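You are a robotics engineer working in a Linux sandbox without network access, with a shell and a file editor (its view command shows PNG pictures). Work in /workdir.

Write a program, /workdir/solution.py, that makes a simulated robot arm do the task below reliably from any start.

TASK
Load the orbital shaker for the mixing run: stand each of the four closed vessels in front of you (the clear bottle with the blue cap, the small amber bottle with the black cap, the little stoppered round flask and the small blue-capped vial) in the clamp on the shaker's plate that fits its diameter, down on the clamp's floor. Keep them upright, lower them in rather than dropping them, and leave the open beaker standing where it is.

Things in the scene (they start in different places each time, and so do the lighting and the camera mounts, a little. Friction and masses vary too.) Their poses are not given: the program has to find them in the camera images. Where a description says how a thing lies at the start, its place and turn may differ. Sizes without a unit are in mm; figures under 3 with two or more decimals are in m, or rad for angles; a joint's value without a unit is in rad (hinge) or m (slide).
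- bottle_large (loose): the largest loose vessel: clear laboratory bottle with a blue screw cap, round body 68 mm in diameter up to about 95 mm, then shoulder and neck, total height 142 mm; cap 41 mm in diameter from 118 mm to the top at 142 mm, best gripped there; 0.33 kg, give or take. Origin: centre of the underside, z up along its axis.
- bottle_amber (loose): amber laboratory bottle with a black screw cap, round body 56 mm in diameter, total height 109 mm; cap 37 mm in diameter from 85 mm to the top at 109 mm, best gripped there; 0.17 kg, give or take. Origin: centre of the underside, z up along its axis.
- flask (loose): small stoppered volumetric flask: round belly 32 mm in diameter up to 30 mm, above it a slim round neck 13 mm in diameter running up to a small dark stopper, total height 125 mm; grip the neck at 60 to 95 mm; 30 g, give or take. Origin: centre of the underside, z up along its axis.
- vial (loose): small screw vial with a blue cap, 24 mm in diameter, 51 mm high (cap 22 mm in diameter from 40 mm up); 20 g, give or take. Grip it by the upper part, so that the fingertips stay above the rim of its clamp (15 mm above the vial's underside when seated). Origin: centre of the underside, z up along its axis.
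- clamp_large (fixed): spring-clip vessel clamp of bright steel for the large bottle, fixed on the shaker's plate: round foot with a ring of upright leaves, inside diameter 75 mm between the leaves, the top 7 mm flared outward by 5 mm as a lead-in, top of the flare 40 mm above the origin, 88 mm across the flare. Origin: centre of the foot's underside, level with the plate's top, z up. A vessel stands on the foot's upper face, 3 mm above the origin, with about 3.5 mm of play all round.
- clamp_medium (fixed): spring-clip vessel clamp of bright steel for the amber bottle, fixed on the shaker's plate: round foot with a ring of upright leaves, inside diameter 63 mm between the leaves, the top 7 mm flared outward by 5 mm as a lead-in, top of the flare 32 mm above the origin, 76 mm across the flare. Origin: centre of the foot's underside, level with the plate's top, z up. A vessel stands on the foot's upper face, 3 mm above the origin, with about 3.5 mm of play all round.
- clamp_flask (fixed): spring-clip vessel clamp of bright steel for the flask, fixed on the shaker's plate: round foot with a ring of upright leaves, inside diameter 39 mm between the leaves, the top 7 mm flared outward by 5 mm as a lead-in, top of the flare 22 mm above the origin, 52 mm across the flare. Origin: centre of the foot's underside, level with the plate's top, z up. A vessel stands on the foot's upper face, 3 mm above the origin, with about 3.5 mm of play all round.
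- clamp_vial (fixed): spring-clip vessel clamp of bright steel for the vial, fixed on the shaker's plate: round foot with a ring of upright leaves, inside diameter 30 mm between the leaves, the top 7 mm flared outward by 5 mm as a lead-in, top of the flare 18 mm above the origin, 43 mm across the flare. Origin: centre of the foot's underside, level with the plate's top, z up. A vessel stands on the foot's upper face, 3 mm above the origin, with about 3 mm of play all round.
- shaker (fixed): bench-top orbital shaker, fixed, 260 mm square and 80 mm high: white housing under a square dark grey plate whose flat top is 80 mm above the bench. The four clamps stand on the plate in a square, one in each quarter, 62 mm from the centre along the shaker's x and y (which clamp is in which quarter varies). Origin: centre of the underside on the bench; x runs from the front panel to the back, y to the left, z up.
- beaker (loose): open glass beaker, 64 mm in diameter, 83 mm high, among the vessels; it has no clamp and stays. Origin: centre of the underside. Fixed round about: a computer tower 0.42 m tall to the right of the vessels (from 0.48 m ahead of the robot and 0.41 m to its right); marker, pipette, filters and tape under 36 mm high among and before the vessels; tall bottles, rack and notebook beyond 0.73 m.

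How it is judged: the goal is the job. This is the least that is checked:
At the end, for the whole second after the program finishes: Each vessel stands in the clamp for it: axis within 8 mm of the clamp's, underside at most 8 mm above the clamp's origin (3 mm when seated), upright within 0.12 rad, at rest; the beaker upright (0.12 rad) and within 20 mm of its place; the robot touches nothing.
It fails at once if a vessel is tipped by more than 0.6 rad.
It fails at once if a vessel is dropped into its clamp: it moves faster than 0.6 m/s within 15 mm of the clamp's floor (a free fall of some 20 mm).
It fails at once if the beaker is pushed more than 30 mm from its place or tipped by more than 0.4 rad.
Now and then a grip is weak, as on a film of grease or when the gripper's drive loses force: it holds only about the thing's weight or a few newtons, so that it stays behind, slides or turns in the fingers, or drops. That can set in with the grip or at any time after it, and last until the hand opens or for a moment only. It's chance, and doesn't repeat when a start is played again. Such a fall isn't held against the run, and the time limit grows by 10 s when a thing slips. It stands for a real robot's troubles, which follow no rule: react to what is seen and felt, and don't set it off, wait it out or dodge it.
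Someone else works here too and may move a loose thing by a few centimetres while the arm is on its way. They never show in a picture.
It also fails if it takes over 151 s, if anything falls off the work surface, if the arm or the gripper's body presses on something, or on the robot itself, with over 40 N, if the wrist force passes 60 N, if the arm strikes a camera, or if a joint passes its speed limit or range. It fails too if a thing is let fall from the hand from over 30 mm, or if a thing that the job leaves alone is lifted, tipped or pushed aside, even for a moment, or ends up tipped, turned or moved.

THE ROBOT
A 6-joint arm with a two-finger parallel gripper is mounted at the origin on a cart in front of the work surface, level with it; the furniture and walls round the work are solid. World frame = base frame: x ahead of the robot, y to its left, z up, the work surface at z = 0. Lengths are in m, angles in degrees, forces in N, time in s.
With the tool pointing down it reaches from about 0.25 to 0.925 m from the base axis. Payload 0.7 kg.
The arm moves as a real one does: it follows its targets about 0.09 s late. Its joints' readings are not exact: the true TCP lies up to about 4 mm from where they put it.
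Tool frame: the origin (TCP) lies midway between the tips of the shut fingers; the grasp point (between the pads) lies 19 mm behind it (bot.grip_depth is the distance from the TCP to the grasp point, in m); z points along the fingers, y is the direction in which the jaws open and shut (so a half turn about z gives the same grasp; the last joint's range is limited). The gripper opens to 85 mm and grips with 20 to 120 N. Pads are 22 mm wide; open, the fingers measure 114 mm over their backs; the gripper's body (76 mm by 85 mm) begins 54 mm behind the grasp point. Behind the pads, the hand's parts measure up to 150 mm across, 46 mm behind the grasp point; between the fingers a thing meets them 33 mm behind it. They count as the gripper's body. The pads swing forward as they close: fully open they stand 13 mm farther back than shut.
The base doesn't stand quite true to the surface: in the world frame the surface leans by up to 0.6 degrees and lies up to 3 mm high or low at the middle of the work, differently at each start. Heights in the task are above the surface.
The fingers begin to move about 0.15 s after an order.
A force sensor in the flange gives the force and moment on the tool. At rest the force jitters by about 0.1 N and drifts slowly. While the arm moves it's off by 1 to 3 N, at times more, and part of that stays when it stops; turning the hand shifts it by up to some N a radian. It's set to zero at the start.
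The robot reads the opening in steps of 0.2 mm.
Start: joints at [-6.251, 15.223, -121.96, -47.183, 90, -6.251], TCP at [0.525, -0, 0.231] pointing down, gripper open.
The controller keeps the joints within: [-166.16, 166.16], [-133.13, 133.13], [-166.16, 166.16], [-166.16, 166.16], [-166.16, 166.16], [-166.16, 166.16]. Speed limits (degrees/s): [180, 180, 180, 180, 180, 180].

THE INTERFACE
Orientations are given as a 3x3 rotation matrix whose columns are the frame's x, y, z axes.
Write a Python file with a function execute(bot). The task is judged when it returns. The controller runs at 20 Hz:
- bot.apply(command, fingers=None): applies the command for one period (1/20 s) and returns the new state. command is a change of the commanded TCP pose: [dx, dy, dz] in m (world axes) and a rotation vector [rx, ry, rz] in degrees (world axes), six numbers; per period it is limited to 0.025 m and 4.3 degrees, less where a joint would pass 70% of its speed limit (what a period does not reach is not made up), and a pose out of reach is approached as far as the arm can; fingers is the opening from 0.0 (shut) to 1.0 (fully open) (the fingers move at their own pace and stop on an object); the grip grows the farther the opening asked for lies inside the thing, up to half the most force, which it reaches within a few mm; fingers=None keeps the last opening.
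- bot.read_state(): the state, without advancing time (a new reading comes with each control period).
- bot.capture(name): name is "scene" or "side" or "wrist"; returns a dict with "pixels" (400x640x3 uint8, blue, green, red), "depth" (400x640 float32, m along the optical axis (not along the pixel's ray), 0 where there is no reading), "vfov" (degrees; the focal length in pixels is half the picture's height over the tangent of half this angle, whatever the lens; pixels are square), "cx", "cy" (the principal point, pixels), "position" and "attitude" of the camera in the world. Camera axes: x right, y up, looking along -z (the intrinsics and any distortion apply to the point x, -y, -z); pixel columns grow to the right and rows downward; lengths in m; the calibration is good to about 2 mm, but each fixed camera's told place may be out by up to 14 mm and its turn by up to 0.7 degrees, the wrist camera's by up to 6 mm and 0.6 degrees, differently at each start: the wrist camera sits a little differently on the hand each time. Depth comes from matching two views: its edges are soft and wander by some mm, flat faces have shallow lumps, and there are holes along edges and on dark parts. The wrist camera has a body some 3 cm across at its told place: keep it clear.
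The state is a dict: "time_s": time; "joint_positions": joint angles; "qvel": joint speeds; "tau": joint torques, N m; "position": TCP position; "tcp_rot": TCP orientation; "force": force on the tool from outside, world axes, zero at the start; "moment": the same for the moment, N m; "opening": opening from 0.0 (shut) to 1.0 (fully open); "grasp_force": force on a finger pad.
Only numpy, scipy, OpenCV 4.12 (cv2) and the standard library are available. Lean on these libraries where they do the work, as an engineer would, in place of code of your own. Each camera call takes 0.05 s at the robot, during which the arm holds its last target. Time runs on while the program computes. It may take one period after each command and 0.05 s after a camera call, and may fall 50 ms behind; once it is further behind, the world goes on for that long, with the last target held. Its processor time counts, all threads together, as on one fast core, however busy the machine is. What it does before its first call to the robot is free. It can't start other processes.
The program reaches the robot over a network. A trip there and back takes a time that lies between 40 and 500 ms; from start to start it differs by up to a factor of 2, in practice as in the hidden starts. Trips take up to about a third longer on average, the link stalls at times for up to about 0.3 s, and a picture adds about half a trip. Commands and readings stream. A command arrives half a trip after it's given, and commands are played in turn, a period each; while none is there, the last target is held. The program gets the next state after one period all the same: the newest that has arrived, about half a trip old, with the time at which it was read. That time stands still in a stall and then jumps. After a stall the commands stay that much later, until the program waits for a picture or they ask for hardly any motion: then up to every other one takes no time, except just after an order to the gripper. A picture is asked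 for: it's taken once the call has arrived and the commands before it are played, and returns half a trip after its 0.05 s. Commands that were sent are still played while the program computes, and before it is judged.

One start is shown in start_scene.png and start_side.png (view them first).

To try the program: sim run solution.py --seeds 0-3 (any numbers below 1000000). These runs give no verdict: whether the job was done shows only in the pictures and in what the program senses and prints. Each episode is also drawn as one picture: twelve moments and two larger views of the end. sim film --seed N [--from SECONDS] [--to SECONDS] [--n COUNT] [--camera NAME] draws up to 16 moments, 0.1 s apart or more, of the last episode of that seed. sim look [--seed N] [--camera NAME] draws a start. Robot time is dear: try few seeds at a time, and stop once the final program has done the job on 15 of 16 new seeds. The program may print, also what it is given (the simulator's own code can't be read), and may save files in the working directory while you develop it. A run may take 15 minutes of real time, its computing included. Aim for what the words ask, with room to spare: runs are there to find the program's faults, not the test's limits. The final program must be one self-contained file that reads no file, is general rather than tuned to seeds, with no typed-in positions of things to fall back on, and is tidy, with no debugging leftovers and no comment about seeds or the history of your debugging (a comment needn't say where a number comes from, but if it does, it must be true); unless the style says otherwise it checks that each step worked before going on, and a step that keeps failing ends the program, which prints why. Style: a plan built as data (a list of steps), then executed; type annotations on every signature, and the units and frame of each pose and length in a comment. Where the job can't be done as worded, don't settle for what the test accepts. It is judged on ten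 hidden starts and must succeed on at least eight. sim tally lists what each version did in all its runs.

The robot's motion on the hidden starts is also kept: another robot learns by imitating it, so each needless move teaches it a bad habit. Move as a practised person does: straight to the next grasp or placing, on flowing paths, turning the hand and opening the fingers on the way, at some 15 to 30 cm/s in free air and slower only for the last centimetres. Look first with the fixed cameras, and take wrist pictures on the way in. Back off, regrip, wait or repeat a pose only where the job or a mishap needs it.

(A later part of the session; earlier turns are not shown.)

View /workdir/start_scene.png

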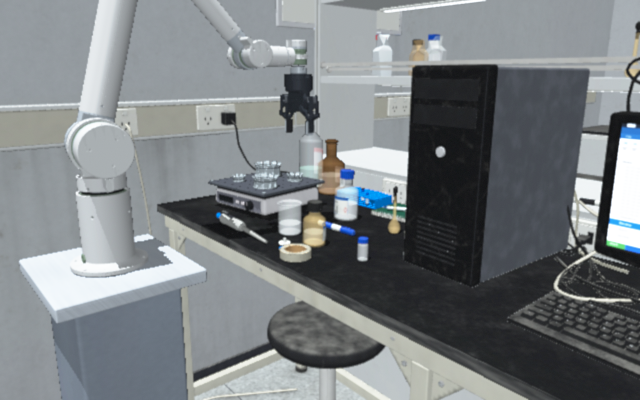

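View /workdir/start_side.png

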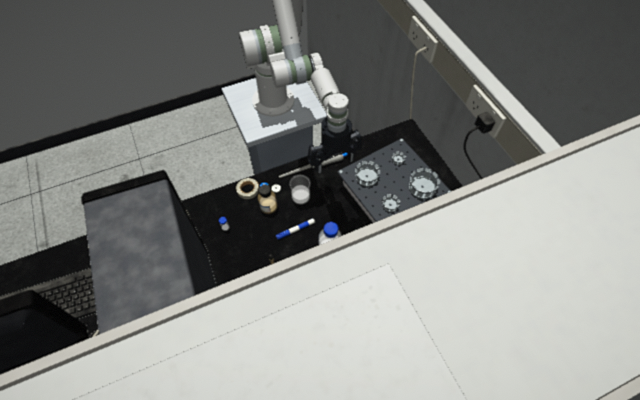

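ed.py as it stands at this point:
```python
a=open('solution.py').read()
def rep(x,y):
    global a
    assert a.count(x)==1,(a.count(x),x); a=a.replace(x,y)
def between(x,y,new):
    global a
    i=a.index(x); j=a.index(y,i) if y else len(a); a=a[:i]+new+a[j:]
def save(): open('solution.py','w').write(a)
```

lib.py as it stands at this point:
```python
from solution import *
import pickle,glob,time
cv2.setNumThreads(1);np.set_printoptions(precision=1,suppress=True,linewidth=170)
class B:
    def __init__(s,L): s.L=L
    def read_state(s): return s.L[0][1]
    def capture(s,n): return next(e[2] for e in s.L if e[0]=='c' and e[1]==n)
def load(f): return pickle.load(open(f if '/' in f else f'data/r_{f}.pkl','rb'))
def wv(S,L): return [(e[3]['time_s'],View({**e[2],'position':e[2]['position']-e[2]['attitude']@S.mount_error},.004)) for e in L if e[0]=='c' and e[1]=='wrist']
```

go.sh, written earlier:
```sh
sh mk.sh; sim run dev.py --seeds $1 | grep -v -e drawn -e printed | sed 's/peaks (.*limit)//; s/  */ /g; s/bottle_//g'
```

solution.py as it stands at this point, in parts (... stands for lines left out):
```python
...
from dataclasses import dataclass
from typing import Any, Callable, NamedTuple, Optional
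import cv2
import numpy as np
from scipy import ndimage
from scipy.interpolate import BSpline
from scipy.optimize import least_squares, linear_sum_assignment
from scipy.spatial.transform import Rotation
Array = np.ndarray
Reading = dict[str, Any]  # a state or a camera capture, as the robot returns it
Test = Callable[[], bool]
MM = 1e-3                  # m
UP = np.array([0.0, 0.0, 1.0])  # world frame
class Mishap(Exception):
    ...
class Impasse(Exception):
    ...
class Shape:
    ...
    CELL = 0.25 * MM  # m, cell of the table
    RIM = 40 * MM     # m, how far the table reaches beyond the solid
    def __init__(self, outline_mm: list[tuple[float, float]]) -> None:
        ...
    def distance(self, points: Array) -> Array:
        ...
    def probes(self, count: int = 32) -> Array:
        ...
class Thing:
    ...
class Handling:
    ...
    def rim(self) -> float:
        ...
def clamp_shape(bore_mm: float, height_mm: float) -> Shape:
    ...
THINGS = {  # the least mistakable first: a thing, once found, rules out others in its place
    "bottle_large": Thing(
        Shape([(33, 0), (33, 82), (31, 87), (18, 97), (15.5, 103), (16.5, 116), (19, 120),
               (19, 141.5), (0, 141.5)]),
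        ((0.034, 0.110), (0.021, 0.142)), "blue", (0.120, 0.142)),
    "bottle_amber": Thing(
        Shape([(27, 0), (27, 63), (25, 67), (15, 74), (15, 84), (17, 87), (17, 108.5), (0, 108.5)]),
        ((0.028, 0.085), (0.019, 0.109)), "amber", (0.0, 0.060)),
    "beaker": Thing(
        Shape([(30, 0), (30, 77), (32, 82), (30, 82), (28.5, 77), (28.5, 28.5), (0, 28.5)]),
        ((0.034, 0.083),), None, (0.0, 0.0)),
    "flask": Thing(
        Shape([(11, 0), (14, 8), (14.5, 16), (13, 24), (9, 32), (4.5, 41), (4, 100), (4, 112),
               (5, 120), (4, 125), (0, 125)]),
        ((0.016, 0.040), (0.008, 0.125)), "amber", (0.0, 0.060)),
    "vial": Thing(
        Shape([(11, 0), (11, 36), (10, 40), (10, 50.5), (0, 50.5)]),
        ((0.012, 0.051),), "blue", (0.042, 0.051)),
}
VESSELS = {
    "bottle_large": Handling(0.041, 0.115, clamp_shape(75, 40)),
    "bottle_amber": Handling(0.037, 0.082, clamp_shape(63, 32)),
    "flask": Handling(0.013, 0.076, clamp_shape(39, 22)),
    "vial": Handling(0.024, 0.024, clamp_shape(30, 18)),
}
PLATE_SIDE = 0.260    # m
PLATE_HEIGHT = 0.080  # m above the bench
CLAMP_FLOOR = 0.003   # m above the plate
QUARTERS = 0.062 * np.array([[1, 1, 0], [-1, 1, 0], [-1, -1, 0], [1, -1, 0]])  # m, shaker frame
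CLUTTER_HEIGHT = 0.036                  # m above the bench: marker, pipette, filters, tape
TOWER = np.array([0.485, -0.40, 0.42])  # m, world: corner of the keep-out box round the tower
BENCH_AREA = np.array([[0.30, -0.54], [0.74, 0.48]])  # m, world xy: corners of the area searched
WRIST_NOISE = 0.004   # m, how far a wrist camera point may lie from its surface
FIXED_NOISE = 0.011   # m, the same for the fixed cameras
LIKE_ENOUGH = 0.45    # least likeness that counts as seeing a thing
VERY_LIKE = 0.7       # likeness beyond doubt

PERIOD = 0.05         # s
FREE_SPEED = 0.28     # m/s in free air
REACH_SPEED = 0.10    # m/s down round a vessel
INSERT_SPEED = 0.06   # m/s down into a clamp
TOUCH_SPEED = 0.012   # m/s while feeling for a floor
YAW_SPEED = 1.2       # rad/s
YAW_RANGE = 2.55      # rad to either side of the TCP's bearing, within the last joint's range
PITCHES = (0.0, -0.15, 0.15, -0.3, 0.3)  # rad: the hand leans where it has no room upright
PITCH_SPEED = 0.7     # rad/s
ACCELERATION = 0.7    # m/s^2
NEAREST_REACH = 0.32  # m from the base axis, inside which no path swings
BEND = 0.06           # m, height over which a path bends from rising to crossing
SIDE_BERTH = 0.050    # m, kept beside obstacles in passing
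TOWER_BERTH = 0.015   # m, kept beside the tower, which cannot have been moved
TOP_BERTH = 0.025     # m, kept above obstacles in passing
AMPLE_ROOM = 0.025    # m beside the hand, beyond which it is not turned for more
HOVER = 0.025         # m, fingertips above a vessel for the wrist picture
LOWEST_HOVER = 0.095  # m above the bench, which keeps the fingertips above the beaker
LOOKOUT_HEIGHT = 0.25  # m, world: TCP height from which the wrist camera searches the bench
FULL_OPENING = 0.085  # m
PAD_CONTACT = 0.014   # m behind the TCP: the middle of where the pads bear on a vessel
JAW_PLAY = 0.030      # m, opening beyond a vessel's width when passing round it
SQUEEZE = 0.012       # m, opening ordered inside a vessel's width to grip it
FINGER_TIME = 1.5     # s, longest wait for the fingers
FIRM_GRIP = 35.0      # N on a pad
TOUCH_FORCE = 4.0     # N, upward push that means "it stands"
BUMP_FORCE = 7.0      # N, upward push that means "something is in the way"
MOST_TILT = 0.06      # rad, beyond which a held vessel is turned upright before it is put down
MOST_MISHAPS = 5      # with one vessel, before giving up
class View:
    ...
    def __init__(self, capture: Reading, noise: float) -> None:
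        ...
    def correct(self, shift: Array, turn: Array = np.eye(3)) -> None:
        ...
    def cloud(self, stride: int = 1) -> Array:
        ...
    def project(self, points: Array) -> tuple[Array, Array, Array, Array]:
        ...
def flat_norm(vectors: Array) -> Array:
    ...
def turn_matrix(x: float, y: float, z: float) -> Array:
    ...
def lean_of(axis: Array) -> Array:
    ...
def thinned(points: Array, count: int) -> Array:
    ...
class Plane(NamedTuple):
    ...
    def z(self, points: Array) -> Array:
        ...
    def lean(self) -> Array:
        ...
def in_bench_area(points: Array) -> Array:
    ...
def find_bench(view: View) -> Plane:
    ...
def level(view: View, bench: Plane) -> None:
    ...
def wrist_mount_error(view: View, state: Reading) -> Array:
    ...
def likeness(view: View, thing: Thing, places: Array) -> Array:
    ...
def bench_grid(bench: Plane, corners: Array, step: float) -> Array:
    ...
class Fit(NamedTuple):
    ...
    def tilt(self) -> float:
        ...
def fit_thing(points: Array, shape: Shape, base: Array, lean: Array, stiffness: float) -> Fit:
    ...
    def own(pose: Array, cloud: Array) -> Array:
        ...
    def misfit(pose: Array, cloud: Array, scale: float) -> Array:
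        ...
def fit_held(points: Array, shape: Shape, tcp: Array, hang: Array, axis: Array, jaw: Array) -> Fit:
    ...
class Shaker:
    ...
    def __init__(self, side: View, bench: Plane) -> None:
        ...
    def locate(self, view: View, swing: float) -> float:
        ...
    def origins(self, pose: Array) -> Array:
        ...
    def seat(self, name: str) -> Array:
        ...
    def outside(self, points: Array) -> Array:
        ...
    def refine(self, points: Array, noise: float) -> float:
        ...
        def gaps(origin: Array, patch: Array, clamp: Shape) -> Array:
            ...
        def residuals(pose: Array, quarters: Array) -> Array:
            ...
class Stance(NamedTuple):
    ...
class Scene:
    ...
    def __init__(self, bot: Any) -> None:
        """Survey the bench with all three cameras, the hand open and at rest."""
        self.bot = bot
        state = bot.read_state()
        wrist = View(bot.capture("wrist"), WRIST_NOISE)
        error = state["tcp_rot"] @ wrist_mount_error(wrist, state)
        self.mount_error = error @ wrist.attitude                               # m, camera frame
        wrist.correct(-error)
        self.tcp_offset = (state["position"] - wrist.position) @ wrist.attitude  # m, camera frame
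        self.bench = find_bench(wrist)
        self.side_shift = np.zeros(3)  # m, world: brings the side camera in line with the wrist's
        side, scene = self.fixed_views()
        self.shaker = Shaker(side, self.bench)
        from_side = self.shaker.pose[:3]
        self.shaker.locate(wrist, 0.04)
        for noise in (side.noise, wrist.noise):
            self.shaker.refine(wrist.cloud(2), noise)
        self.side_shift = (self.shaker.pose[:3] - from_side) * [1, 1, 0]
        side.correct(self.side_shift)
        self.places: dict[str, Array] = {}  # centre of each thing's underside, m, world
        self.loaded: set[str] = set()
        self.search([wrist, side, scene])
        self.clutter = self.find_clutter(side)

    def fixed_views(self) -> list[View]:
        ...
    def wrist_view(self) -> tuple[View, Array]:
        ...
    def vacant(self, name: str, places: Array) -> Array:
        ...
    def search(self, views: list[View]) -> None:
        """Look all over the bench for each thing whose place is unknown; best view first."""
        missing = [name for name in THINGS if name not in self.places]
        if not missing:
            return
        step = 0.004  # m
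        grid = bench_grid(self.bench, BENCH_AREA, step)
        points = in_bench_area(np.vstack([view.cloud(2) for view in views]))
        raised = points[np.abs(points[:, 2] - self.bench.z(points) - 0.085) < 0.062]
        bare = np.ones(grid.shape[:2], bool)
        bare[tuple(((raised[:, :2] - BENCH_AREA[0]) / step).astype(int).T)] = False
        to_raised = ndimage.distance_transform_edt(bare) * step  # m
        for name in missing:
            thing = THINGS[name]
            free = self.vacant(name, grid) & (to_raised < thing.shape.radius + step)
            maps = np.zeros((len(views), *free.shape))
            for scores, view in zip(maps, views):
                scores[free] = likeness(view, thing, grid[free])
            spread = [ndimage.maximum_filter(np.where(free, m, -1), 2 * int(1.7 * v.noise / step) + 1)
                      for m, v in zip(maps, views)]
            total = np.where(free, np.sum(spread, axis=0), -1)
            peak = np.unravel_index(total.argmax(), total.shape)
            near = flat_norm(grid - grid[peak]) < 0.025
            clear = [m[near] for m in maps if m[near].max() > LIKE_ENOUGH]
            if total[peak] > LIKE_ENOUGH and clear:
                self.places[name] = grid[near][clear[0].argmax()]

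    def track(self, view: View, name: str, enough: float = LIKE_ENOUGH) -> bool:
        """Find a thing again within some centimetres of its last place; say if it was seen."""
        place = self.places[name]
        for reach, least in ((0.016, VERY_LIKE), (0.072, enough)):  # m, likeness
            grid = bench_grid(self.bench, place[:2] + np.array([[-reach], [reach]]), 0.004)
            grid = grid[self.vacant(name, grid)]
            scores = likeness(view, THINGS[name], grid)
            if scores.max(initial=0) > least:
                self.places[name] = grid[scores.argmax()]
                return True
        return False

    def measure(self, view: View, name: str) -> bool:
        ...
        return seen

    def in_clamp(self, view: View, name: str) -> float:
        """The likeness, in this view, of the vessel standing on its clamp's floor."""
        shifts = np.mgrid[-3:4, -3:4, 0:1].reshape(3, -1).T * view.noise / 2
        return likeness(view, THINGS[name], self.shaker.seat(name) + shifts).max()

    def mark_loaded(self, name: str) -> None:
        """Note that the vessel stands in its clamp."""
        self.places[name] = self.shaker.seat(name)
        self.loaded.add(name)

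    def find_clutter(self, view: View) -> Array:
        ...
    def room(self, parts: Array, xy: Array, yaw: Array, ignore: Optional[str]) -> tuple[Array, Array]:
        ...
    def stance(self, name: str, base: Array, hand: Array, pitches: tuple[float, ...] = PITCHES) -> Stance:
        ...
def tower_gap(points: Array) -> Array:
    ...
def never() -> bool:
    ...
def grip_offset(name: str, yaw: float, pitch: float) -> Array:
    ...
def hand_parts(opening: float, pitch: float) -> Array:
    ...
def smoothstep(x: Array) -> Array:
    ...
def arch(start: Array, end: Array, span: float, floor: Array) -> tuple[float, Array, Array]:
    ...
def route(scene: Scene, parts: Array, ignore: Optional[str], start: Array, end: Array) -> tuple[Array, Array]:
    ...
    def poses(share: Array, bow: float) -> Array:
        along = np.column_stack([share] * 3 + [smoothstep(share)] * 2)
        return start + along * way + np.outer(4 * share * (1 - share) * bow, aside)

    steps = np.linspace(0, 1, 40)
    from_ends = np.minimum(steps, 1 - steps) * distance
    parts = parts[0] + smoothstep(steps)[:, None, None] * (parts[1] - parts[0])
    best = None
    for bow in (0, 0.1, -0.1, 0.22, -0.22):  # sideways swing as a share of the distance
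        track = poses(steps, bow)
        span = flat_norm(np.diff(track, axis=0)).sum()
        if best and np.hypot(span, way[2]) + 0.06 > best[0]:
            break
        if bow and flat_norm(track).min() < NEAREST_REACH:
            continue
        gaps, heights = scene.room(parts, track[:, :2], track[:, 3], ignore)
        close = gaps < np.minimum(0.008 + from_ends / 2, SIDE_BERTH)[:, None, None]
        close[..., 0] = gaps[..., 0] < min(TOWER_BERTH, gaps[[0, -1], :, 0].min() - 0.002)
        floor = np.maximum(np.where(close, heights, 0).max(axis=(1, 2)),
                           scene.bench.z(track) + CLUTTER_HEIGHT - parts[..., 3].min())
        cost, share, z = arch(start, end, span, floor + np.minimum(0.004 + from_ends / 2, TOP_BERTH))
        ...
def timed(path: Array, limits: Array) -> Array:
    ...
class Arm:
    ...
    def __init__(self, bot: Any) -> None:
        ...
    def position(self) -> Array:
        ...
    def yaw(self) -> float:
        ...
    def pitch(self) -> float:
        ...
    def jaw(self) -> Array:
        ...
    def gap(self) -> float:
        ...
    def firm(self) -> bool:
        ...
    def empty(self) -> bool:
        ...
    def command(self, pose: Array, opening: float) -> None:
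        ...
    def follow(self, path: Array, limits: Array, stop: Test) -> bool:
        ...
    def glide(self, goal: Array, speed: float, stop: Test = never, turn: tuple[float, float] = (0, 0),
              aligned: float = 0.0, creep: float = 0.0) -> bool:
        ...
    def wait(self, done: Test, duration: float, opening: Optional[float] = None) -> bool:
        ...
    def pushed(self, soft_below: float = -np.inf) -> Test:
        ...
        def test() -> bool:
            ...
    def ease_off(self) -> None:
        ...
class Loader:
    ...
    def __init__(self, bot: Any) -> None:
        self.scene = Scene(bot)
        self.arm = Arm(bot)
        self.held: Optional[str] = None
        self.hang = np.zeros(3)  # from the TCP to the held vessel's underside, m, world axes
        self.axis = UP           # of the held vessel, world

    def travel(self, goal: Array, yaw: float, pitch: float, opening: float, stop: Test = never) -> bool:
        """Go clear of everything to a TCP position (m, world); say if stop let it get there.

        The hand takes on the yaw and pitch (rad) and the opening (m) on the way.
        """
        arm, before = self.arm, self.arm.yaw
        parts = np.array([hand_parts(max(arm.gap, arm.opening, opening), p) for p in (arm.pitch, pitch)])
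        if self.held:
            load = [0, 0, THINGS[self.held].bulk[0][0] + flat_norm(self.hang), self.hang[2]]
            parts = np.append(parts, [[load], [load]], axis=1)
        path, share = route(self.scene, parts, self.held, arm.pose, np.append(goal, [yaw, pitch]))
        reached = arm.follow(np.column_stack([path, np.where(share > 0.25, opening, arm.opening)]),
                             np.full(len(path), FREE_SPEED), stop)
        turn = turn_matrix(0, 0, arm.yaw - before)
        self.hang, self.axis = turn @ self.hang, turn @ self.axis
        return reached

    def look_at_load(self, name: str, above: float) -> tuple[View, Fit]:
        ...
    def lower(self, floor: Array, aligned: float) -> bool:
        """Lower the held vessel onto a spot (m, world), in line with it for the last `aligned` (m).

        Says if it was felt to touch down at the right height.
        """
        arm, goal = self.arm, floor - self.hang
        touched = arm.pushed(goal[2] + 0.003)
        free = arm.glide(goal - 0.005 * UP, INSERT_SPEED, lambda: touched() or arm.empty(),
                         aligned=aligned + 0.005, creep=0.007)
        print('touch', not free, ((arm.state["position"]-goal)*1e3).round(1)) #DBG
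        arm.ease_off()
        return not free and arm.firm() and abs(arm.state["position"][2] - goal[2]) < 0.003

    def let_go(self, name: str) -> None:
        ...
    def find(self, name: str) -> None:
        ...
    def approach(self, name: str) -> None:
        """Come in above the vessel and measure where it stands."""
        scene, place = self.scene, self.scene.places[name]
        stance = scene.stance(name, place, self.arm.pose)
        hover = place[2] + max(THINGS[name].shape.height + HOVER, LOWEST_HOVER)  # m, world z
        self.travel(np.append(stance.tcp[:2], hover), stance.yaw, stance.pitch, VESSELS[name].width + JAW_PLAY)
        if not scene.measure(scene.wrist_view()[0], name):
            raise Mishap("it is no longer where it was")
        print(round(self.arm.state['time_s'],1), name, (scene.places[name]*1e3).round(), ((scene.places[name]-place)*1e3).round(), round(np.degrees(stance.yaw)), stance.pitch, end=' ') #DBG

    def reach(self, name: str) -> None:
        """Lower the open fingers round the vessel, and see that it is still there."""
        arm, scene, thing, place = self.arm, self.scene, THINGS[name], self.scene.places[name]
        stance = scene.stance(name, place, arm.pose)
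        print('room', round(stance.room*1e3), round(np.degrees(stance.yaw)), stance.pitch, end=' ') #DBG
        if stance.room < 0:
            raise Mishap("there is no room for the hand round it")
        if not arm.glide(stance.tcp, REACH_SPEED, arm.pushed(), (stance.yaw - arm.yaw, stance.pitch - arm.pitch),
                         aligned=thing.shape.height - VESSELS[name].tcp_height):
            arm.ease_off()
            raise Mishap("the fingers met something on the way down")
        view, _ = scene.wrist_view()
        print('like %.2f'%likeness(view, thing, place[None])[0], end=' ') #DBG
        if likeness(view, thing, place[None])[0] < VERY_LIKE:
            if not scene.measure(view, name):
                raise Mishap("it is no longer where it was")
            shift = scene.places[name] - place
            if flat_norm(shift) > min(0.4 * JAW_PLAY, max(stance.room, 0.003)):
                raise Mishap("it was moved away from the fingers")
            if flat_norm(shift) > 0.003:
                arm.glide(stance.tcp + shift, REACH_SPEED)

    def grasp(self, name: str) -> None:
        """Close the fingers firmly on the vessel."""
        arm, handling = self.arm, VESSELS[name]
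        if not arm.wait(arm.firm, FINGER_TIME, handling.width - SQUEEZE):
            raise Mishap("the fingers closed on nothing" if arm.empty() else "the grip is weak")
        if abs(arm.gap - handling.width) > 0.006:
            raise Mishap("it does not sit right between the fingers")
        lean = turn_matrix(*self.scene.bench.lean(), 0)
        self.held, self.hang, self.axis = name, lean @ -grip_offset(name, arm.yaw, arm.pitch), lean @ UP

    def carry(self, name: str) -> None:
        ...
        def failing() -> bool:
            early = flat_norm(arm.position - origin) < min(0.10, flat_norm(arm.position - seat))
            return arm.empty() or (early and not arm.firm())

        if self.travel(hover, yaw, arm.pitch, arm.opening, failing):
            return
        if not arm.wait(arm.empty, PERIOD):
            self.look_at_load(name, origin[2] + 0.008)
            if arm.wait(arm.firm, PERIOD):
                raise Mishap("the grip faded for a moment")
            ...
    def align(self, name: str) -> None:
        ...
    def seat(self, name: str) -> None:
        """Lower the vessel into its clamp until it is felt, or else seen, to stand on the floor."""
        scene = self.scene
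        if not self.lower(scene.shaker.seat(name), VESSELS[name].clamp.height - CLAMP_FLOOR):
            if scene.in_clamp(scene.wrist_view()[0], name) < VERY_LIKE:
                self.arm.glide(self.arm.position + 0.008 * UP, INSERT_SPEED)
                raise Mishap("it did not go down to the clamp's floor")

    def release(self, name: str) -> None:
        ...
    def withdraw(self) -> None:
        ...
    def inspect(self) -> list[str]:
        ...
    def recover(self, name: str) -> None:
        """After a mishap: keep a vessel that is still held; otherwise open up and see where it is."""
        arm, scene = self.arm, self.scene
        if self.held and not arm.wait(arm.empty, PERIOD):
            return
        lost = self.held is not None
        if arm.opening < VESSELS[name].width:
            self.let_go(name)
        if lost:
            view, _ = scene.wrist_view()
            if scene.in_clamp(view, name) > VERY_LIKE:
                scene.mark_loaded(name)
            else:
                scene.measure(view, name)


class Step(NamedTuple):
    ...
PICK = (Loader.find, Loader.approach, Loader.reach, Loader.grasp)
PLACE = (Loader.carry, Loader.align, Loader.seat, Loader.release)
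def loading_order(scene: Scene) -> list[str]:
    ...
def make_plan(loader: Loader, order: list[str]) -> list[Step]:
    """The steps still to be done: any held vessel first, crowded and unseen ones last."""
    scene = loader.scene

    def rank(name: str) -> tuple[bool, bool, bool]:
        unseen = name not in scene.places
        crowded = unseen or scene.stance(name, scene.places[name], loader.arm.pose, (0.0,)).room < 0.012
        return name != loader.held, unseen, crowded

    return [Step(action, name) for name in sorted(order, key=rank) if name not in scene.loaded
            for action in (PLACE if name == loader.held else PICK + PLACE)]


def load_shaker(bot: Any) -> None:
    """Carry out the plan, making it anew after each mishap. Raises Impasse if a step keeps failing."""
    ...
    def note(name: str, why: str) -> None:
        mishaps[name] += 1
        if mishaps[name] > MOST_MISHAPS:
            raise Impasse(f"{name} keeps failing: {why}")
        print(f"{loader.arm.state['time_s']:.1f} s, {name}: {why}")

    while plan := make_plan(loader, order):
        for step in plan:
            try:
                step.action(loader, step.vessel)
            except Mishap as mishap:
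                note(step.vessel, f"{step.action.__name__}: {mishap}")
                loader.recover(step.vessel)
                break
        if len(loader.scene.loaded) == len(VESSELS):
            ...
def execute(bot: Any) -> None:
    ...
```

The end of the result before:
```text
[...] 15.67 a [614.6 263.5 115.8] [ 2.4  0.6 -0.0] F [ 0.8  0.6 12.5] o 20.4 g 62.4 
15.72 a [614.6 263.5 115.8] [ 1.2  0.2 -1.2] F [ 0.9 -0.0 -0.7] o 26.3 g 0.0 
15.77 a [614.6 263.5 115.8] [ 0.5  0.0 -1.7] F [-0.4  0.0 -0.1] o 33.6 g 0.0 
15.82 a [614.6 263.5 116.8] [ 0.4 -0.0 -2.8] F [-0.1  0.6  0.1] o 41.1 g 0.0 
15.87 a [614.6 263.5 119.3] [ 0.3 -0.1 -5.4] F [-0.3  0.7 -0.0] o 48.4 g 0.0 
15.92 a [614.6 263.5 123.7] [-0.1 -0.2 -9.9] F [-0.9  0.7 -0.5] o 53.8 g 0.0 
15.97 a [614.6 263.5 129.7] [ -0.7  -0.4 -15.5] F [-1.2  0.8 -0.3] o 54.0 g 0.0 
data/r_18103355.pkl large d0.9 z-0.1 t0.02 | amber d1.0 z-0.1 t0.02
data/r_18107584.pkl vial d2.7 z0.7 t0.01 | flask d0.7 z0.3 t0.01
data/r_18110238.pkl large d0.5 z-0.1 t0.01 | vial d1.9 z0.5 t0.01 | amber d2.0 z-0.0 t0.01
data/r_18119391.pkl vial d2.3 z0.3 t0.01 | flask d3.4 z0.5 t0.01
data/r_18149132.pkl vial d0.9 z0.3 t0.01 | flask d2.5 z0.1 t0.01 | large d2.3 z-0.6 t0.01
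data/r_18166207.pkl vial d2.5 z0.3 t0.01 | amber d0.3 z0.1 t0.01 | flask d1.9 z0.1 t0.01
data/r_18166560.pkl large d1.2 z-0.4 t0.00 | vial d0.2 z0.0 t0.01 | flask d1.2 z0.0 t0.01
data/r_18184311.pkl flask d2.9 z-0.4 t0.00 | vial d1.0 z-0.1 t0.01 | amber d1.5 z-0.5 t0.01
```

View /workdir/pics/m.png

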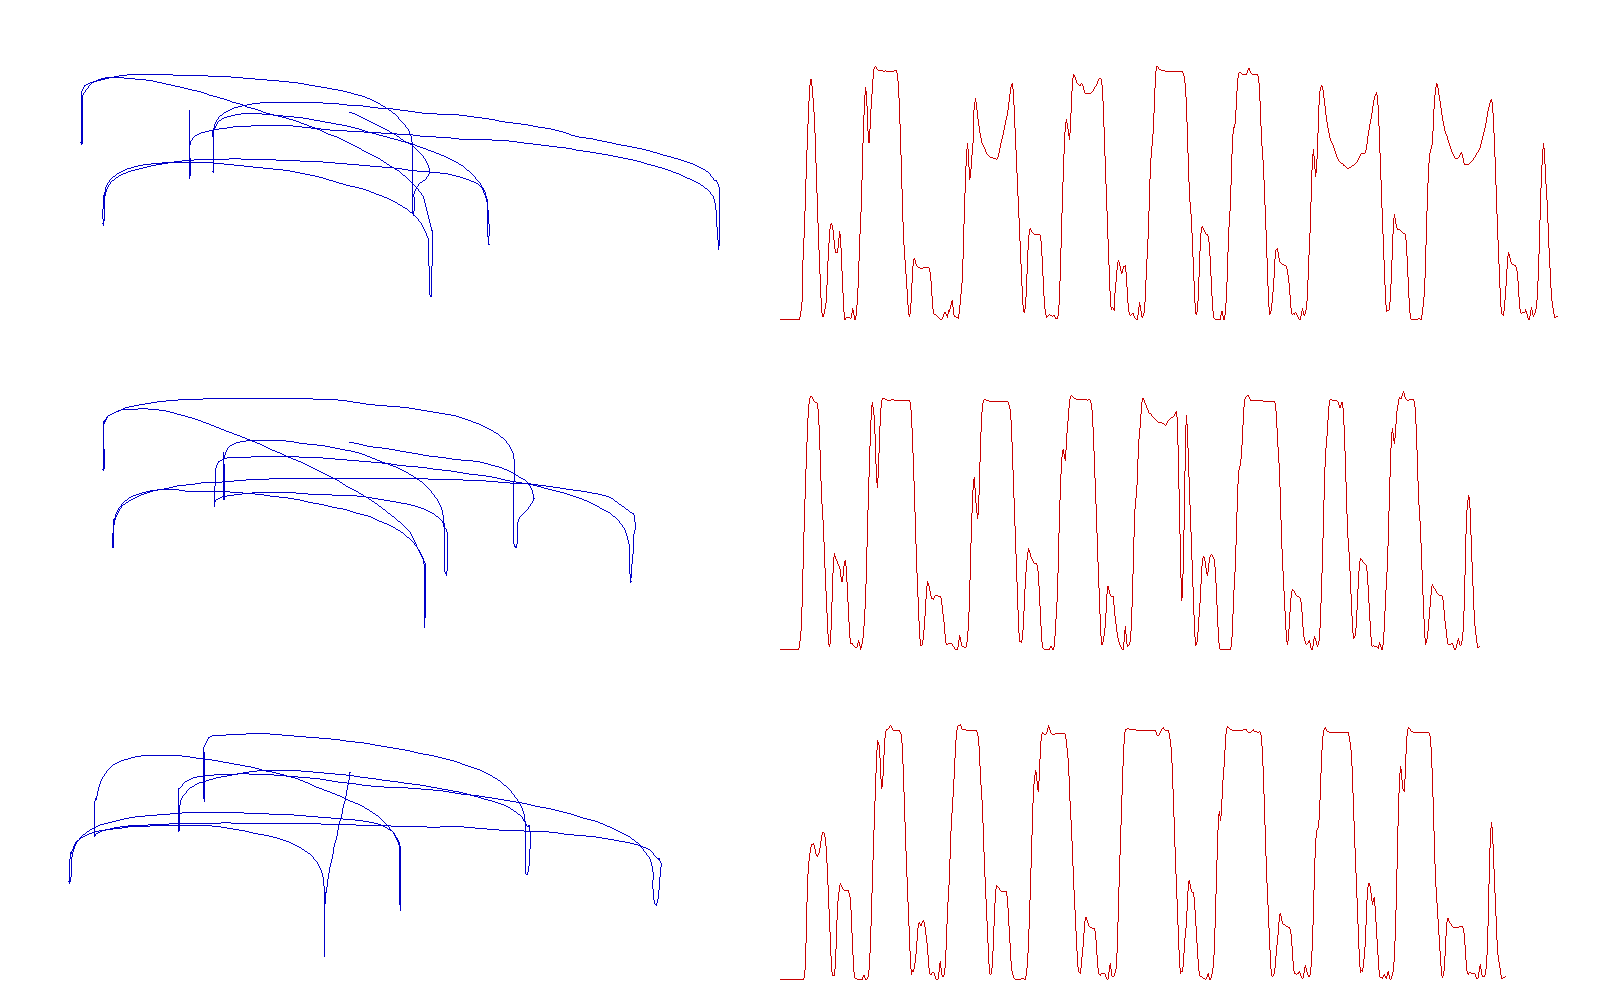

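```bash
cd /workdir; python3 - <<'E'
from ed import *
between('        arm, goal = self.arm, floor','        print(\'touch\'','''        arm, goal, gap = self.arm, floor - self.hang, self.arm.gap
        beyond = goal - 0.005 * UP  # m, world
        touched = arm.pushed(goal[2] + 0.003)

        def slid() -> bool:
            return not arm.firm() or abs(arm.gap - gap) > 0.001

        free = arm.glide(beyond, INSERT_SPEED, lambda: touched() or slid(), aligned=aligned + 0.005, creep=0.007)
        if not (free or touched()):  # having slid, it may meet the floor early
            free = arm.glide(beyond, INSERT_SPEED / 2, lambda: touched() or arm.empty(), aligned=aligned + 0.005)
''')
rep('INSERT_SPEED = 0.06 ','INSERT_SPEED = 0.05 ')
rep('''            if scene.in_clamp(scene.wrist_view()[0], name) < VERY_LIKE:''','''            if not scene.seated(scene.wrist_view()[0], name):''')
rep('''            if scene.in_clamp(view, name) > VERY_LIKE:''','''            if scene.seated(view, name):''')
rep('''    def mark_loaded(''','''    def seated(self, view: View, name: str) -> bool:
        """Whether a wrist view shows the vessel upright and right down on its clamp's floor."""
        if self.in_clamp(view, name) < LIKE_ENOUGH:
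            return False
        seat, points = self.shaker.seat(name), view.cloud(2)
        fit = fit_thing(points[points[:, 2] > seat[2] + VESSELS[name].clamp.height],
                        THINGS[name].shape, seat, self.bench.lean(), 0.5)
        print('seated', ((fit.base-seat)*1e3).round(1), round(fit.tilt,2)) #DBG
        return flat_norm(fit.base - seat) < 0.006 and fit.base[2] - seat[2] < 0.0025 and fit.tilt < 0.1

    def mark_loaded(''')
between('        scene, place = self.scene, self.scene.places[name]','    def reach','''        arm, scene, place = self.arm, self.scene, self.scene.places[name]
        top = place[2] + THINGS[name].shape.height  # m, world z
        round_it = flat_norm(arm.position - place) < 0.008 and arm.position[2] < top - 0.01  # as for a regrip
        if not round_it:
            stance = scene.stance(name, place, arm.pose)
            self.travel(np.append(stance.tcp[:2], max(top + HOVER, place[2] + LOWEST_HOVER)),
                        stance.yaw, stance.pitch, VESSELS[name].width + JAW_PLAY)
        if not scene.measure(scene.wrist_view()[0], name):
            raise Mishap("it is no longer where it was")
        print(round(self.arm.state['time_s'],1), name, (scene.places[name]*1e3).round(), ((scene.places[name]-place)*1e3).round(), end=' ') #DBG
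        if round_it and flat_norm(arm.position - scene.places[name]) > 0.008:
            raise Mishap("it stands askew between the fingers")

''')
rep('''        if not arm.wait(arm.firm, FINGER_TIME, handling.width - SQUEEZE):
''','''        arm.wait(lambda: arm.gap < handling.width + 0.002, FINGER_TIME, handling.width - SQUEEZE)
        due = arm.state["time_s"] + 0.15  # s: the grip has built up by then
        if not (arm.firm() or arm.wait(lambda: arm.firm() or arm.state["time_s"] > due, FINGER_TIME) and arm.firm()):
''')
rep('''        if not (arm.firm() or arm.wait(lambda: arm.firm() or arm.state["time_s"] > due, FINGER_TIME) and arm.firm()):
''','''        if not arm.firm():
            arm.wait(lambda: arm.firm() or arm.state["time_s"] > due, FINGER_TIME)
        if not arm.firm():
''')
save()
E
cat > bk.py <<'E'
from lib import *
import sys
for f in sys.argv[1:]:
    L=load(f);S=Scene(B(L));b=S.places.get('beaker');o=[]
    if b is None: continue
    for n in('side','scene'):
        C=[e[2] for e in L if e[0]=='c' and e[1]==n];r=[]
        if len(C)<2: continue
        for c in(C[0],C[-1]):
            v=View(c,.011);level(v,S.bench);G=bench_grid(S.bench,b[:2]+np.array([[-.03],[.03]]),.001).reshape(-1,3);m=likeness(v,THINGS['beaker'],G);r.append((m.max(),G[m>=m.max()-.05].mean(0)))
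        if min(r[0][0],r[1][0])>.7:o.append(round(float(flat_norm(r[0][1]-r[1][1]))*1e3,1))
    print(o,end=' ')
E
python3 bk.py data/r_1[678]*; echo; sh go.sh 32-39
```

```text
[9.0, 2.8] [2.3, 1.1] [1.8] [3.1, 3.8] [] [1.3] [] [4.2, 3.2] [9.4] [5.8, 0.8] [12.3, 1.9] [] [2.5, 1.1] [10.0, 2.0] [6.9, 1.1] [] [1.7, 1.1] [2.3, 1.8] [2.2] [2.0] [4.8] [7.3, 1.4] [6.1, 5.1] [5.4] [3.9, 0.7] [4.8] [4.5, 0.6] 
seed 32: ran (35.63 s, 0.47 s of it while the program computed)
 : {'wrist_N': 21.53, 'joint_speed': 0.27}
 {'large': [448, -324], 'amber': [636, -48], 'eaker': [460, -64], 'flask': [476, -212]}
 1.8 amber [638. -45. 1.] [2. 3. 0.] room 73 0 0.0 like 0.76 agree 0.95 held [ -0.1 1.3 -82.5] [-0. -0.01] 3427 seat [-2. -0.3 -1.5] touch True [ 0.5 0.4 -0.4]
 10.3 large [ 446. -320. 0.] [-2. 4. 1.] room 30 -5 0.0 like 0.96 agree 0.91 held [ 0.3 1.7 -115.6] [-0. -0.01] 4651 seat [0.9 0.6 0.4] touch True [ 0.6 0.8 -0.6]
 19.7 flask [ 477. -210. 1.] [1. 2. 1.] room 74 -5 0.0 like 0.90 agree 0.95 held [ 0.5 0.5 -75.7] [-0. -0.01] 1011 seat [-1. -1. 0.1] touch True [1.4 0.3 2.3]
 27.8 vial [ 689. -100. 2.] [1. 0. 1.] room 94 -5 0.0 like 0.95 agree 0.97 held [ 0.5 0.3 -24.2] [-0. -0.] 1172 seat [1.2 0.2 0.5] touch True [0.8 0.4 0.1]
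 {'large': [0.36, 0.88, 0.63], 'amber': [0.33, 0.31, 0.63], 'flask': [0.04, 0.42, 0.16], 'vial': [0.97, 0.9, 0.53]}
 All four vessels stand in their clamps.
 data/r_18381933.pkl
seed 33: ran (38.72 s, 0.57 s of it while the program computed)
 : {'wrist_N': 12.03, 'joint_speed': 0.25}; upsets: ['large was moved 18 mm at 3.5 s']
 {'large': [460, -112], 'amber': [656, -164], 'flask': [432, -268], 'vial': [500, -188]}
 2.1 amber [ 657. -164. -3.] [1. 0. 1.] room 25 -15 0.0 like 0.93 agree 0.96 held [ -0.1 0.5 -81.9] [ 0.01 -0. ] 3163 seat [-0.8 -0.8 -0.9] touch True [0.9 0.5 0. ]
 10.7 large [ 479. -111. -2.] [19. 1. 0.] room 102 -15 0.0 like 0.87 agree 0.92 held [ -0.4 -1.1 -115.1] [0.01 0. ] 4138 seat [ 0.3 0.9 -0.1] touch True [ 1.2 0.2 -0.1]
 19.3 flask [ 434. -267. -1.] [2. 1. 1.] room 83 -15 0.0 like 0.94 touch False [ 0.4 -0.2 -1.2]
 23.7 s, flask: carry: the grip faded, so it was put back
 23.7 flask [ 434. -267. -0.] [-0. 1. 0.] room 84 -15 0.0 like 0.89 agree 0.94 held [ -0.6 0.2 -76.9] [ 0.01 -0. ] 945 seat [-0.6 -0.8 0.6] touch True [1.3 0.3 0.4]
 30.8 vial [ 498. -186. -1.] [-2. 2. 2.] room 26 -15 0.0 like 0.98 32.9 s, vial: carry: the grip faded for a moment
 agree 0.98 held [ -0.9 0.8 -42.7] [ 0.01 -0. ] 736 seat [ 0.5 -0.1 0.2] touch True [1.5 0.2 0.5]
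 {'large': [0.24, 0.89, 0.77], 'amber': [0.0, 0.37, 0.62], 'flask': [0.0, 0.12, 0.17], 'vial': [0.97, 0.95, 0.59]}
 All four vessels stand in their clamps.
 data/r_18403267.pkl
seed 34: ran (35.05 s, 0.55 s of it while the program computed)
 : {'wrist_N': 14.97, 'joint_speed': 0.31}
 {'large': [472, -228], 'amber': [652, -116], 'eaker': [628, -216], 'flask': [448, -44], 'vial': [352, -336]}
 2.0 amber [ 651. -117. -5.] [-1. -1. -0.] room 25 20 0.0 like 0.87 agree 0.93 held [ 0.2 -0.1 -82. ] [ 0. -0.] 3638 seat [ 2.4 -1. 1.7] touch True [0.7 0.8 0. ]
 10.1 large [ 472. -227. -5.] [-0. 1. -1.] room 103 20 0.0 like 0.95 agree 0.91 held [ -0.2 -1.4 -115.2] [0.01 0.01] 4489 seat [ 0.3 1.2 -0.5] touch True [ 1.1 0.3 -0. ]
 19.9 vial [ 358. -337. -4.] [ 6. -1. -1.] room 36 20 0.0 like 0.95 agree 0.99 held [ -0.2 -0.3 -23.5] [0. 0.] 1144 seat [ 0.2 -0.4 0.1] touch True [1.1 0.5 0.3]
 27.7 flask [446. -42. -4.] [-2. 2. 0.] room 100 20 0.0 like 0.95 agree 0.96 held [ 0.6 -0. -75.5] [0. 0.] 1006 seat [-1.4 0.7 -0.4] touch True [0.9 0.1 0.4]
 {'large': [0.93, 0.87, 0.58], 'amber': [0.03, 0.86, 0.61], 'flask': [0.94, 0.51, 0.07], 'vial': [0.98, 0.92, 0.44]}
 All four vessels stand in their clamps.
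 data/r_18359816.pkl
seed 35: ran (33.92 s, 0.55 s of it while the program computed)
 : {'wrist_N': 13.69, 'joint_speed': 0.32}; upsets: ['large was moved 22 mm at 1.5 s']
 {'large': [492, -232], 'amber': [440, -88], 'eaker': [400, -316], 'flask': [660, -172], 'vial': [652, -108]}
 2.2 flask [ 660. -173. -1.] [-0. -1. 1.] room 124 0 0.0 like 0.96 agree 0.95 held [ 0.2 0.6 -75.4] [ 0.01 -0.01] 978 seat [ 3.6 0.6 -1.7] touch True [ 0.9 0.2 -0.4]
 10.8 large [ 495. -252. -1.] [ 3. -20. -0.] room 75 0 0.0 like 0.88 agree 0.91 held [ 0.1 1.1 -115.2] [ 0.01 -0.01] 4074 seat [-1.3 1.1 -0.1] touch True [ 1.1 0.4 -1.1]
 19.6 vial [ 653. -111. -0.] [1. 5. 1.] room 85 0 0.0 like 0.96 agree 0.96 held [ 0.4 0.8 -23.7] [ 0.01 -0.01] 1029 seat [ 1.5 -2.3 1. ] touch True [ 1.1 0.1 -0.2]
 26.4 amber [439. -86. 0.] [-1. 2. -0.] room 89 0 0.0 like 0.88 agree 0.94 held [ -0. 1.1 -82.7] [ 0.01 -0.01] 3072 seat [-2.6 1.8 -0.2] touch True [ 0.9 0. -0.7]
 {'large': [0.88, 0.9, 0.66], 'amber': [0.88, 0.89, 0.78], 'flask': [0.63, 0.6, 0.03], 'vial': [0.88, 0.95, 0.6]}
 All four vessels stand in their clamps.
 data/r_18350359.pkl
seed 36: ran (40.9 s, 0.48 s of it while the program computed)
 : {'wrist_N': 17.69, 'joint_speed': 0.34}
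 {'large': [356, -408], 'amber': [636, -124], 'eaker': [460, -144], 'vial': [472, 48]}
 2.6 vial [469. 49. 1.] [-3. 1. 1.] room 14 85 0.0 like 0.97 agree 0.97 held [ -0.5 0. -23.8] [ 0. -0.] 1116 seat [ 1.3 0.2 -0.6] touch True [ 0.8 0.4 -0.3]
 11.4 large [ 358. -400. 2.] [2. 8. 2.] room 46 25 0.0 like 0.92 agree 0.91 held [ -1.2 1.2 -115.4] [ 0.01 -0. ] 4235 seat [-0.5 -0. -0.1] touch True [ 1.2 0.1 -0.3]
 19.9 amber [ 636. -124. -1.] [-0. 0. -0.] room 66 25 0.0 like 0.77 touch False [2.3 0.2 4.8]
 22.9 s, amber: carry: the grip faded, so it was put back
 24.1 flask [ 650. -259. -0.] [-2. 1. 0.] room 71 25 0.0 like 0.85 agree 0.95 held [ -0.5 0.1 -75.6] [ 0. -0.] 925 seat [ 0. 0.4 -0. ] touch True [0.7 0.2 0.3]
 33.0 amber [ 636. -124. -1.] [ 0. 0. -0.] room 122 25 0.0 like 0.76 agree 0.95 held [ -0.7 0.5 -82.2] [ 0.01 -0. ] 3201 seat [-0.5 -0.2 0.7] touch True [ 1.1 0.1 -0.1]
 {'large': [0.47, 0.9, 0.64], 'amber': [0.93, 0.84, 0.81], 'flask': [0.94, 0.37, 0.11], 'vial': [0.0, 0.89, 0.42]}
 All four vessels stand in their clamps.
 data/r_18410523.pkl
seed 37: ran (36.84 s, 0.62 s of it while the program computed)
 : {'wrist_N': 11.64, 'joint_speed': 0.34}
 {'amber': [392, -380], 'eaker': [604, -24], 'flask': [480, -228], 'vial': [452, -16]}
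 1.8 vial [451. -14. -1.] [-1. 2. 1.] room 35 0 0.0 like 0.95 agree 0.98 held [ 0.3 -0.5 -23.9] [-0. 0.01] 1084 seat [3. 0.3 0.6] touch True [ 0.8 0.8 -0.1]
 9.8 flask [ 479. -229. -0.] [-1. -1. -1.] room 98 0 0.0 like 0.87 agree 0.95 held [ -0.7 -0.8 -75.3] [-0. 0.01] 901 seat [-1.4 -0.2 0.5] touch True [ 1. 0.3 -0. ]
 19.0 amber [ 390. -376. 1.] [-2. 4. -1.] room 33 20 0.0 like 0.94 agree 0.91 held [ -0. -0.4 -82.5] [-0. 0.01] 3242 seat [ 0.1 -0.6 -0.8] touch True [ 1.1 0.4 -0.4]
 28.7 large [ 655. -291. -0.] [-1. -3. -2.] room 36 0 0.0 like 0.93 agree 0.89 held [ 0.2 -0.7 -115.3] [-0.01 0.01] 4404 seat [-0.2 -0.3 0.3] touch True [ 0.6 0. -0.2]
 {'large': [0.96, 0.92, 0.68], 'amber': [0.45, 0.94, 0.62], 'flask': [0.9, 0.28, 0.12], 'vial': [0.96, 0.97, 0.0]}
 All four vessels stand in their clamps.
 data/r_18408976.pkl
seed 38: ran (34.2 s, 0.51 s of it while the program computed)
 : {'wrist_N': 12.16, 'joint_speed': 0.33}; upsets: ['large was moved 34 mm at 1.7 s']
 {'large': [436, -344], 'amber': [624, -288], 'eaker': [432, -188], 'flask': [592, -72], 'vial': [420, -56]}
 2.5 large [ 444. -372. 1.] [ 8. -28. -0.] room 7 5 0.0 like 0.96 agree 0.94 held [ 0.1 -1.5 -115. ] [-0. 0.01] 4702 seat [0.2 0.7 0. ] touch True [ 1. 0.2 -0.2]
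 11.4 flask [594. -72. -0.] [ 2. -0. -0.] room 111 5 0.0 like 0.95 agree 0.95 held [ 0.4 -0.2 -75.2] [-0. 0.] 1063 seat [-0.5 0.1 -0.4] touch True [ 0.6 0.1 -0. ]
 19.8 amber [ 629. -284. 1.] [5. 4. 0.] room 43 5 0.0 like 0.77 agree 0.97 held [ -0.2 -0.4 -82.1] [0. 0.01] 3524 seat [ 0.7 -0.1 0.5] touch True [ 0.8 0.5 -0.4]
 27.3 vial [421. -57. -0.] [ 1. -1. 0.] room 24 5 0.0 like 0.97 agree 0.97 held [ 0.7 -0.2 -24.1] [-0. 0.01] 1169 seat [-0.5 -0.9 -0.2] touch True [ 1. -0. 0.2]
 {'large': [0.09, 0.91, 0.2], 'amber': [0.13, 0.94, 0.63], 'flask': [0.61, 0.43, 0.12], 'vial': [0.96, 0.92, 0.71]}
 All four vessels stand in their clamps.
 data/r_18420261.pkl
seed 39: ran (34.98 s, 0.46 s of it while the program computed)
 : {'wrist_N': 13.01, 'joint_speed': 0.39}
 {'large': [476, 8], 'amber': [432, -396], 'eaker': [472, -160], 'flask': [640, -100], 'vial': [632, 48]}
 1.9 flask [ 640. -102. 1.] [-0. -2. 0.] room 124 0 0.0 like 0.94 agree 0.95 held [ 0.4 0.7 -75.4] [-0. -0.01] 969 seat [ 2.3 1.8 -1. ] touch True [ 1. 0.3 -0.2]
 9.6 large [474. 7. 1.] [-2. -1. -1.] room 107 0 0.0 like 0.94 agree 0.96 held [ 0.5 0.3 -115.9] [-0. -0.01] 4513 seat [ 0.5 -0.7 1. ] touch True [ 1. 0.2 -1.3]
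 17.9 vial [631. 47. 2.] [-1. -1. -0.] room 14 85 0.0 like 0.97 agree 0.96 held [ 0.1 0.5 -24. ] [-0. -0.01] 1107 seat [-1.4 -1.3 -0.9] touch True [ 0.6 0.4 -0.1]
 25.9 amber [ 434. -397. -3.] [ 2. -1. -1.] room 7 25 0.0 like 0.78 agree 0.93 held [ 0.3 0.2 -82.9] [ 0. -0.01] 3319 seat [ 0.6 -0.6 0.8] touch True [ 1. 0.1 -0.8]
 {'large': [0.91, 0.92, 0.64], 'amber': [0.9, 0.85, 0.58], 'flask': [0.76, 0.05, 0.09], 'vial': [0.83, 0.92, 0.5]}
 All four vessels stand in their clamps.
 data/r_18442768.pkl
8 run
```

```bash
cd /workdir; python3 - <<'E'
from ed import *
rep('''        self.loaded: set[str] = set()
''','''        self.hideouts: dict[str, Array] = {}  # where each thing not yet found may stand, m, world
        self.loaded: set[str] = set()
''')
rep('''                self.places[name] = grid[near][clear[0].argmax()]
''','''                self.places[name] = grid[near][clear[0].argmax()]
        for name in missing:
            spots = self.hideouts.pop(name, grid[::6, ::6].reshape(-1, 3))
            if name not in self.places:
                unseen = np.all([likeness(view, THINGS[name], spots) > -0.25 for view in views], axis=0)
                self.hideouts[name] = spots[unseen & self.vacant(name, spots)]

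    def hidden_top(self, points: Array, reach: float) -> Array:
        """The greatest height (m, world) of what may stand unseen within reach (m) of points (m, world)."""
        top = np.zeros(len(points))
        for name, spots in self.hideouts.items():
            near = np.any(flat_norm(points[:, None, :2] - spots[:, :2]) < reach + THINGS[name].shape.radius, axis=1)
            top = np.maximum(top, near * THINGS[name].shape.height)
        return top + self.bench.z(points)
''')
rep('''        floor = np.maximum(np.where(close, heights, 0).max(axis=(1, 2)),
                           scene.bench.z(track) + CLUTTER_HEIGHT - parts[..., 3].min())
''','''        ground = np.maximum(scene.bench.z(track) + CLUTTER_HEIGHT, scene.hidden_top(track, SIDE_BERTH))
        floor = np.maximum(np.where(close, heights, 0).max(axis=(1, 2)), ground - parts[..., 3].min())
''')
between('        top = place[2] + THINGS[name]','        if not scene.measure(scene.wrist_view','''        regrip = self.straddles(name)
        if not regrip:
            stance = scene.stance(name, place, arm.pose)
            top = max(place[2] + THINGS[name].shape.height, scene.hidden_top(place[None], SIDE_BERTH)[0])  # m, world
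            self.travel(np.append(stance.tcp[:2], max(top + HOVER, place[2] + LOWEST_HOVER)),
                        stance.yaw, stance.pitch, VESSELS[name].width + JAW_PLAY)
''')
rep('if round_it and flat_norm(arm.position - scene.places[name]) > 0.008:','if regrip and not self.straddles(name):')
rep('''    def travel(self''','''    def straddles(self, name: str) -> bool:
        """Whether the fingers are down on either side of the standing vessel."""
        if name not in self.scene.places:
            return False
        offset = self.arm.position - self.scene.places[name]  # m, world axes
        return flat_norm(offset) < 0.01 and offset[2] < THINGS[name].shape.height - 0.005

    def travel(self''')
rep('return name != loader.held, unseen, crowded','return not (name == loader.held or loader.straddles(name)), unseen, crowded')
rep('any held vessel first','the vessel in hand first')
rep('''    return [Step(action, name) for name in sorted(order, key=rank) if''','''    return [Step(action, name) for name in sorted(order, key=rank) if''')
rep('''                loader.recover(step.vessel)
''','''                loader.recover(step.vessel)
                order.sort(key=lambda name: name != step.vessel)
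''')
rep('''            if arm.wait(arm.firm, PERIOD):
''','''            if arm.wait(arm.firm, PERIOD) and -self.hang[2] < VESSELS[name].tcp_height + 0.012:
''')
rep('''        if stance.room < 0:
''','''        if stance.room < 0:  # back away from the tower, to where the hand can turn freely
            self.travel(np.append(place[:2] + [-0.05, 0.08], LOOKOUT_HEIGHT), arm.yaw, arm.pitch, arm.opening)
''')
save()
E
cat > bk.py <<'E'
from lib import *
import sys
for f in sys.argv[1:]:
    L=load(f);S=Scene(B(L));h={k[-5:]:(len(v),v[:,:2].min(0).round(2).tolist() if len(v) else 0,(S.hidden_top(np.array([[.45,-.3],[.45,-.1],[.45,.05],[.6,-.3],[.6,-.1],[.66,-.1],[.6,.27],[.48,.27]]),.05)*100).round().tolist()) for k,v in S.hideouts.items()};W=wv(S,L);o=[]
    for t,w in W:
        S.search([w])
        if 'beaker' in S.places and likeness(w,THINGS['beaker'],S.places['beaker'][None])[0]>.4 and S.track(w,'beaker',.7):
            o.append((t,fit_thing(w.cloud(2),THINGS['beaker'].shape,S.places['beaker'],S.bench.lean(),10).base))
    b=o[0][1] if o else S.places.get('beaker');g=1
    if b is not None:
      for e in L:
        s=e[-1];R=s['tcp_rot'];p=hand_parts(s['opening']*.085,0);c=s['position']+p[:,:1]*R[:,0]+p[:,1:2]*R[:,1]-p[:,3:]*R[:,2]
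        g=min(g,np.maximum(flat_norm(c-b)-.032-p[:,2],c[:,2]-b[2]-.083).min())
    print(f[7:-4],'moved %.1f over %.0f-%.0fs'%(flat_norm(o[-1][1]-o[0][1])*1e3,o[0][0],o[-1][0]) if o else '-','gap %.0f'%(g*1e3),h or '')
E
python3 bk.py data/r_18*
```

```text
18103355 - gap 56 
18107584 moved 0.5 over 0-22s gap 33 
18110238 moved 2.0 over 0-27s gap 36 
18119391 moved 1.3 over 0-3s gap 27 
18149132 moved 0.2 over 30-33s gap 71 
18166207 moved 0.2 over 0-33s gap 22 
18166560 moved 2.8 over 0-25s gap 81 {'flask': (46, [0.47, -0.54], [0.0, 0.0, -0.0, 13.0, 0.0, 0.0, -0.0, -0.0])}
18184311 moved 1.7 over 0-40s gap 90 {'amber': (42, [0.64, -0.37], [0.0, 0.0, -0.0, 11.0, 0.0, 0.0, -0.0, -0.0])}
18350359 - gap 53 
18359816 moved 0.0 over 0-0s gap 29 
18381933 moved 1.7 over 0-21s gap 55 {'vial': (118, [0.35, -0.54], [-0.0, 0.0, 0.0, 5.0, 0.0, 5.0, 5.0, 0.0])}
18403267 moved 0.2 over 2-4s gap 25 {'eaker': (63, [0.64, -0.35], [-0.0, -0.0, -0.0, 8.0, -0.0, 8.0, -0.0, -0.0])}
18408976 moved 1.2 over 0-35s gap 63 {'large': (20, [0.64, -0.35], [0.0, -0.0, -0.0, 14.0, -0.0, -0.0, -1.0, -1.0])}
18410523 moved 0.8 over 0-39s gap 96 {'flask': (44, [0.64, -0.37], [-0.0, 0.0, 0.0, 12.0, -0.0, 12.0, 13.0, 0.0])}
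18420261 moved 0.4 over 0-27s gap 25 
18442768 moved 0.3 over 0-10s gap 73
```

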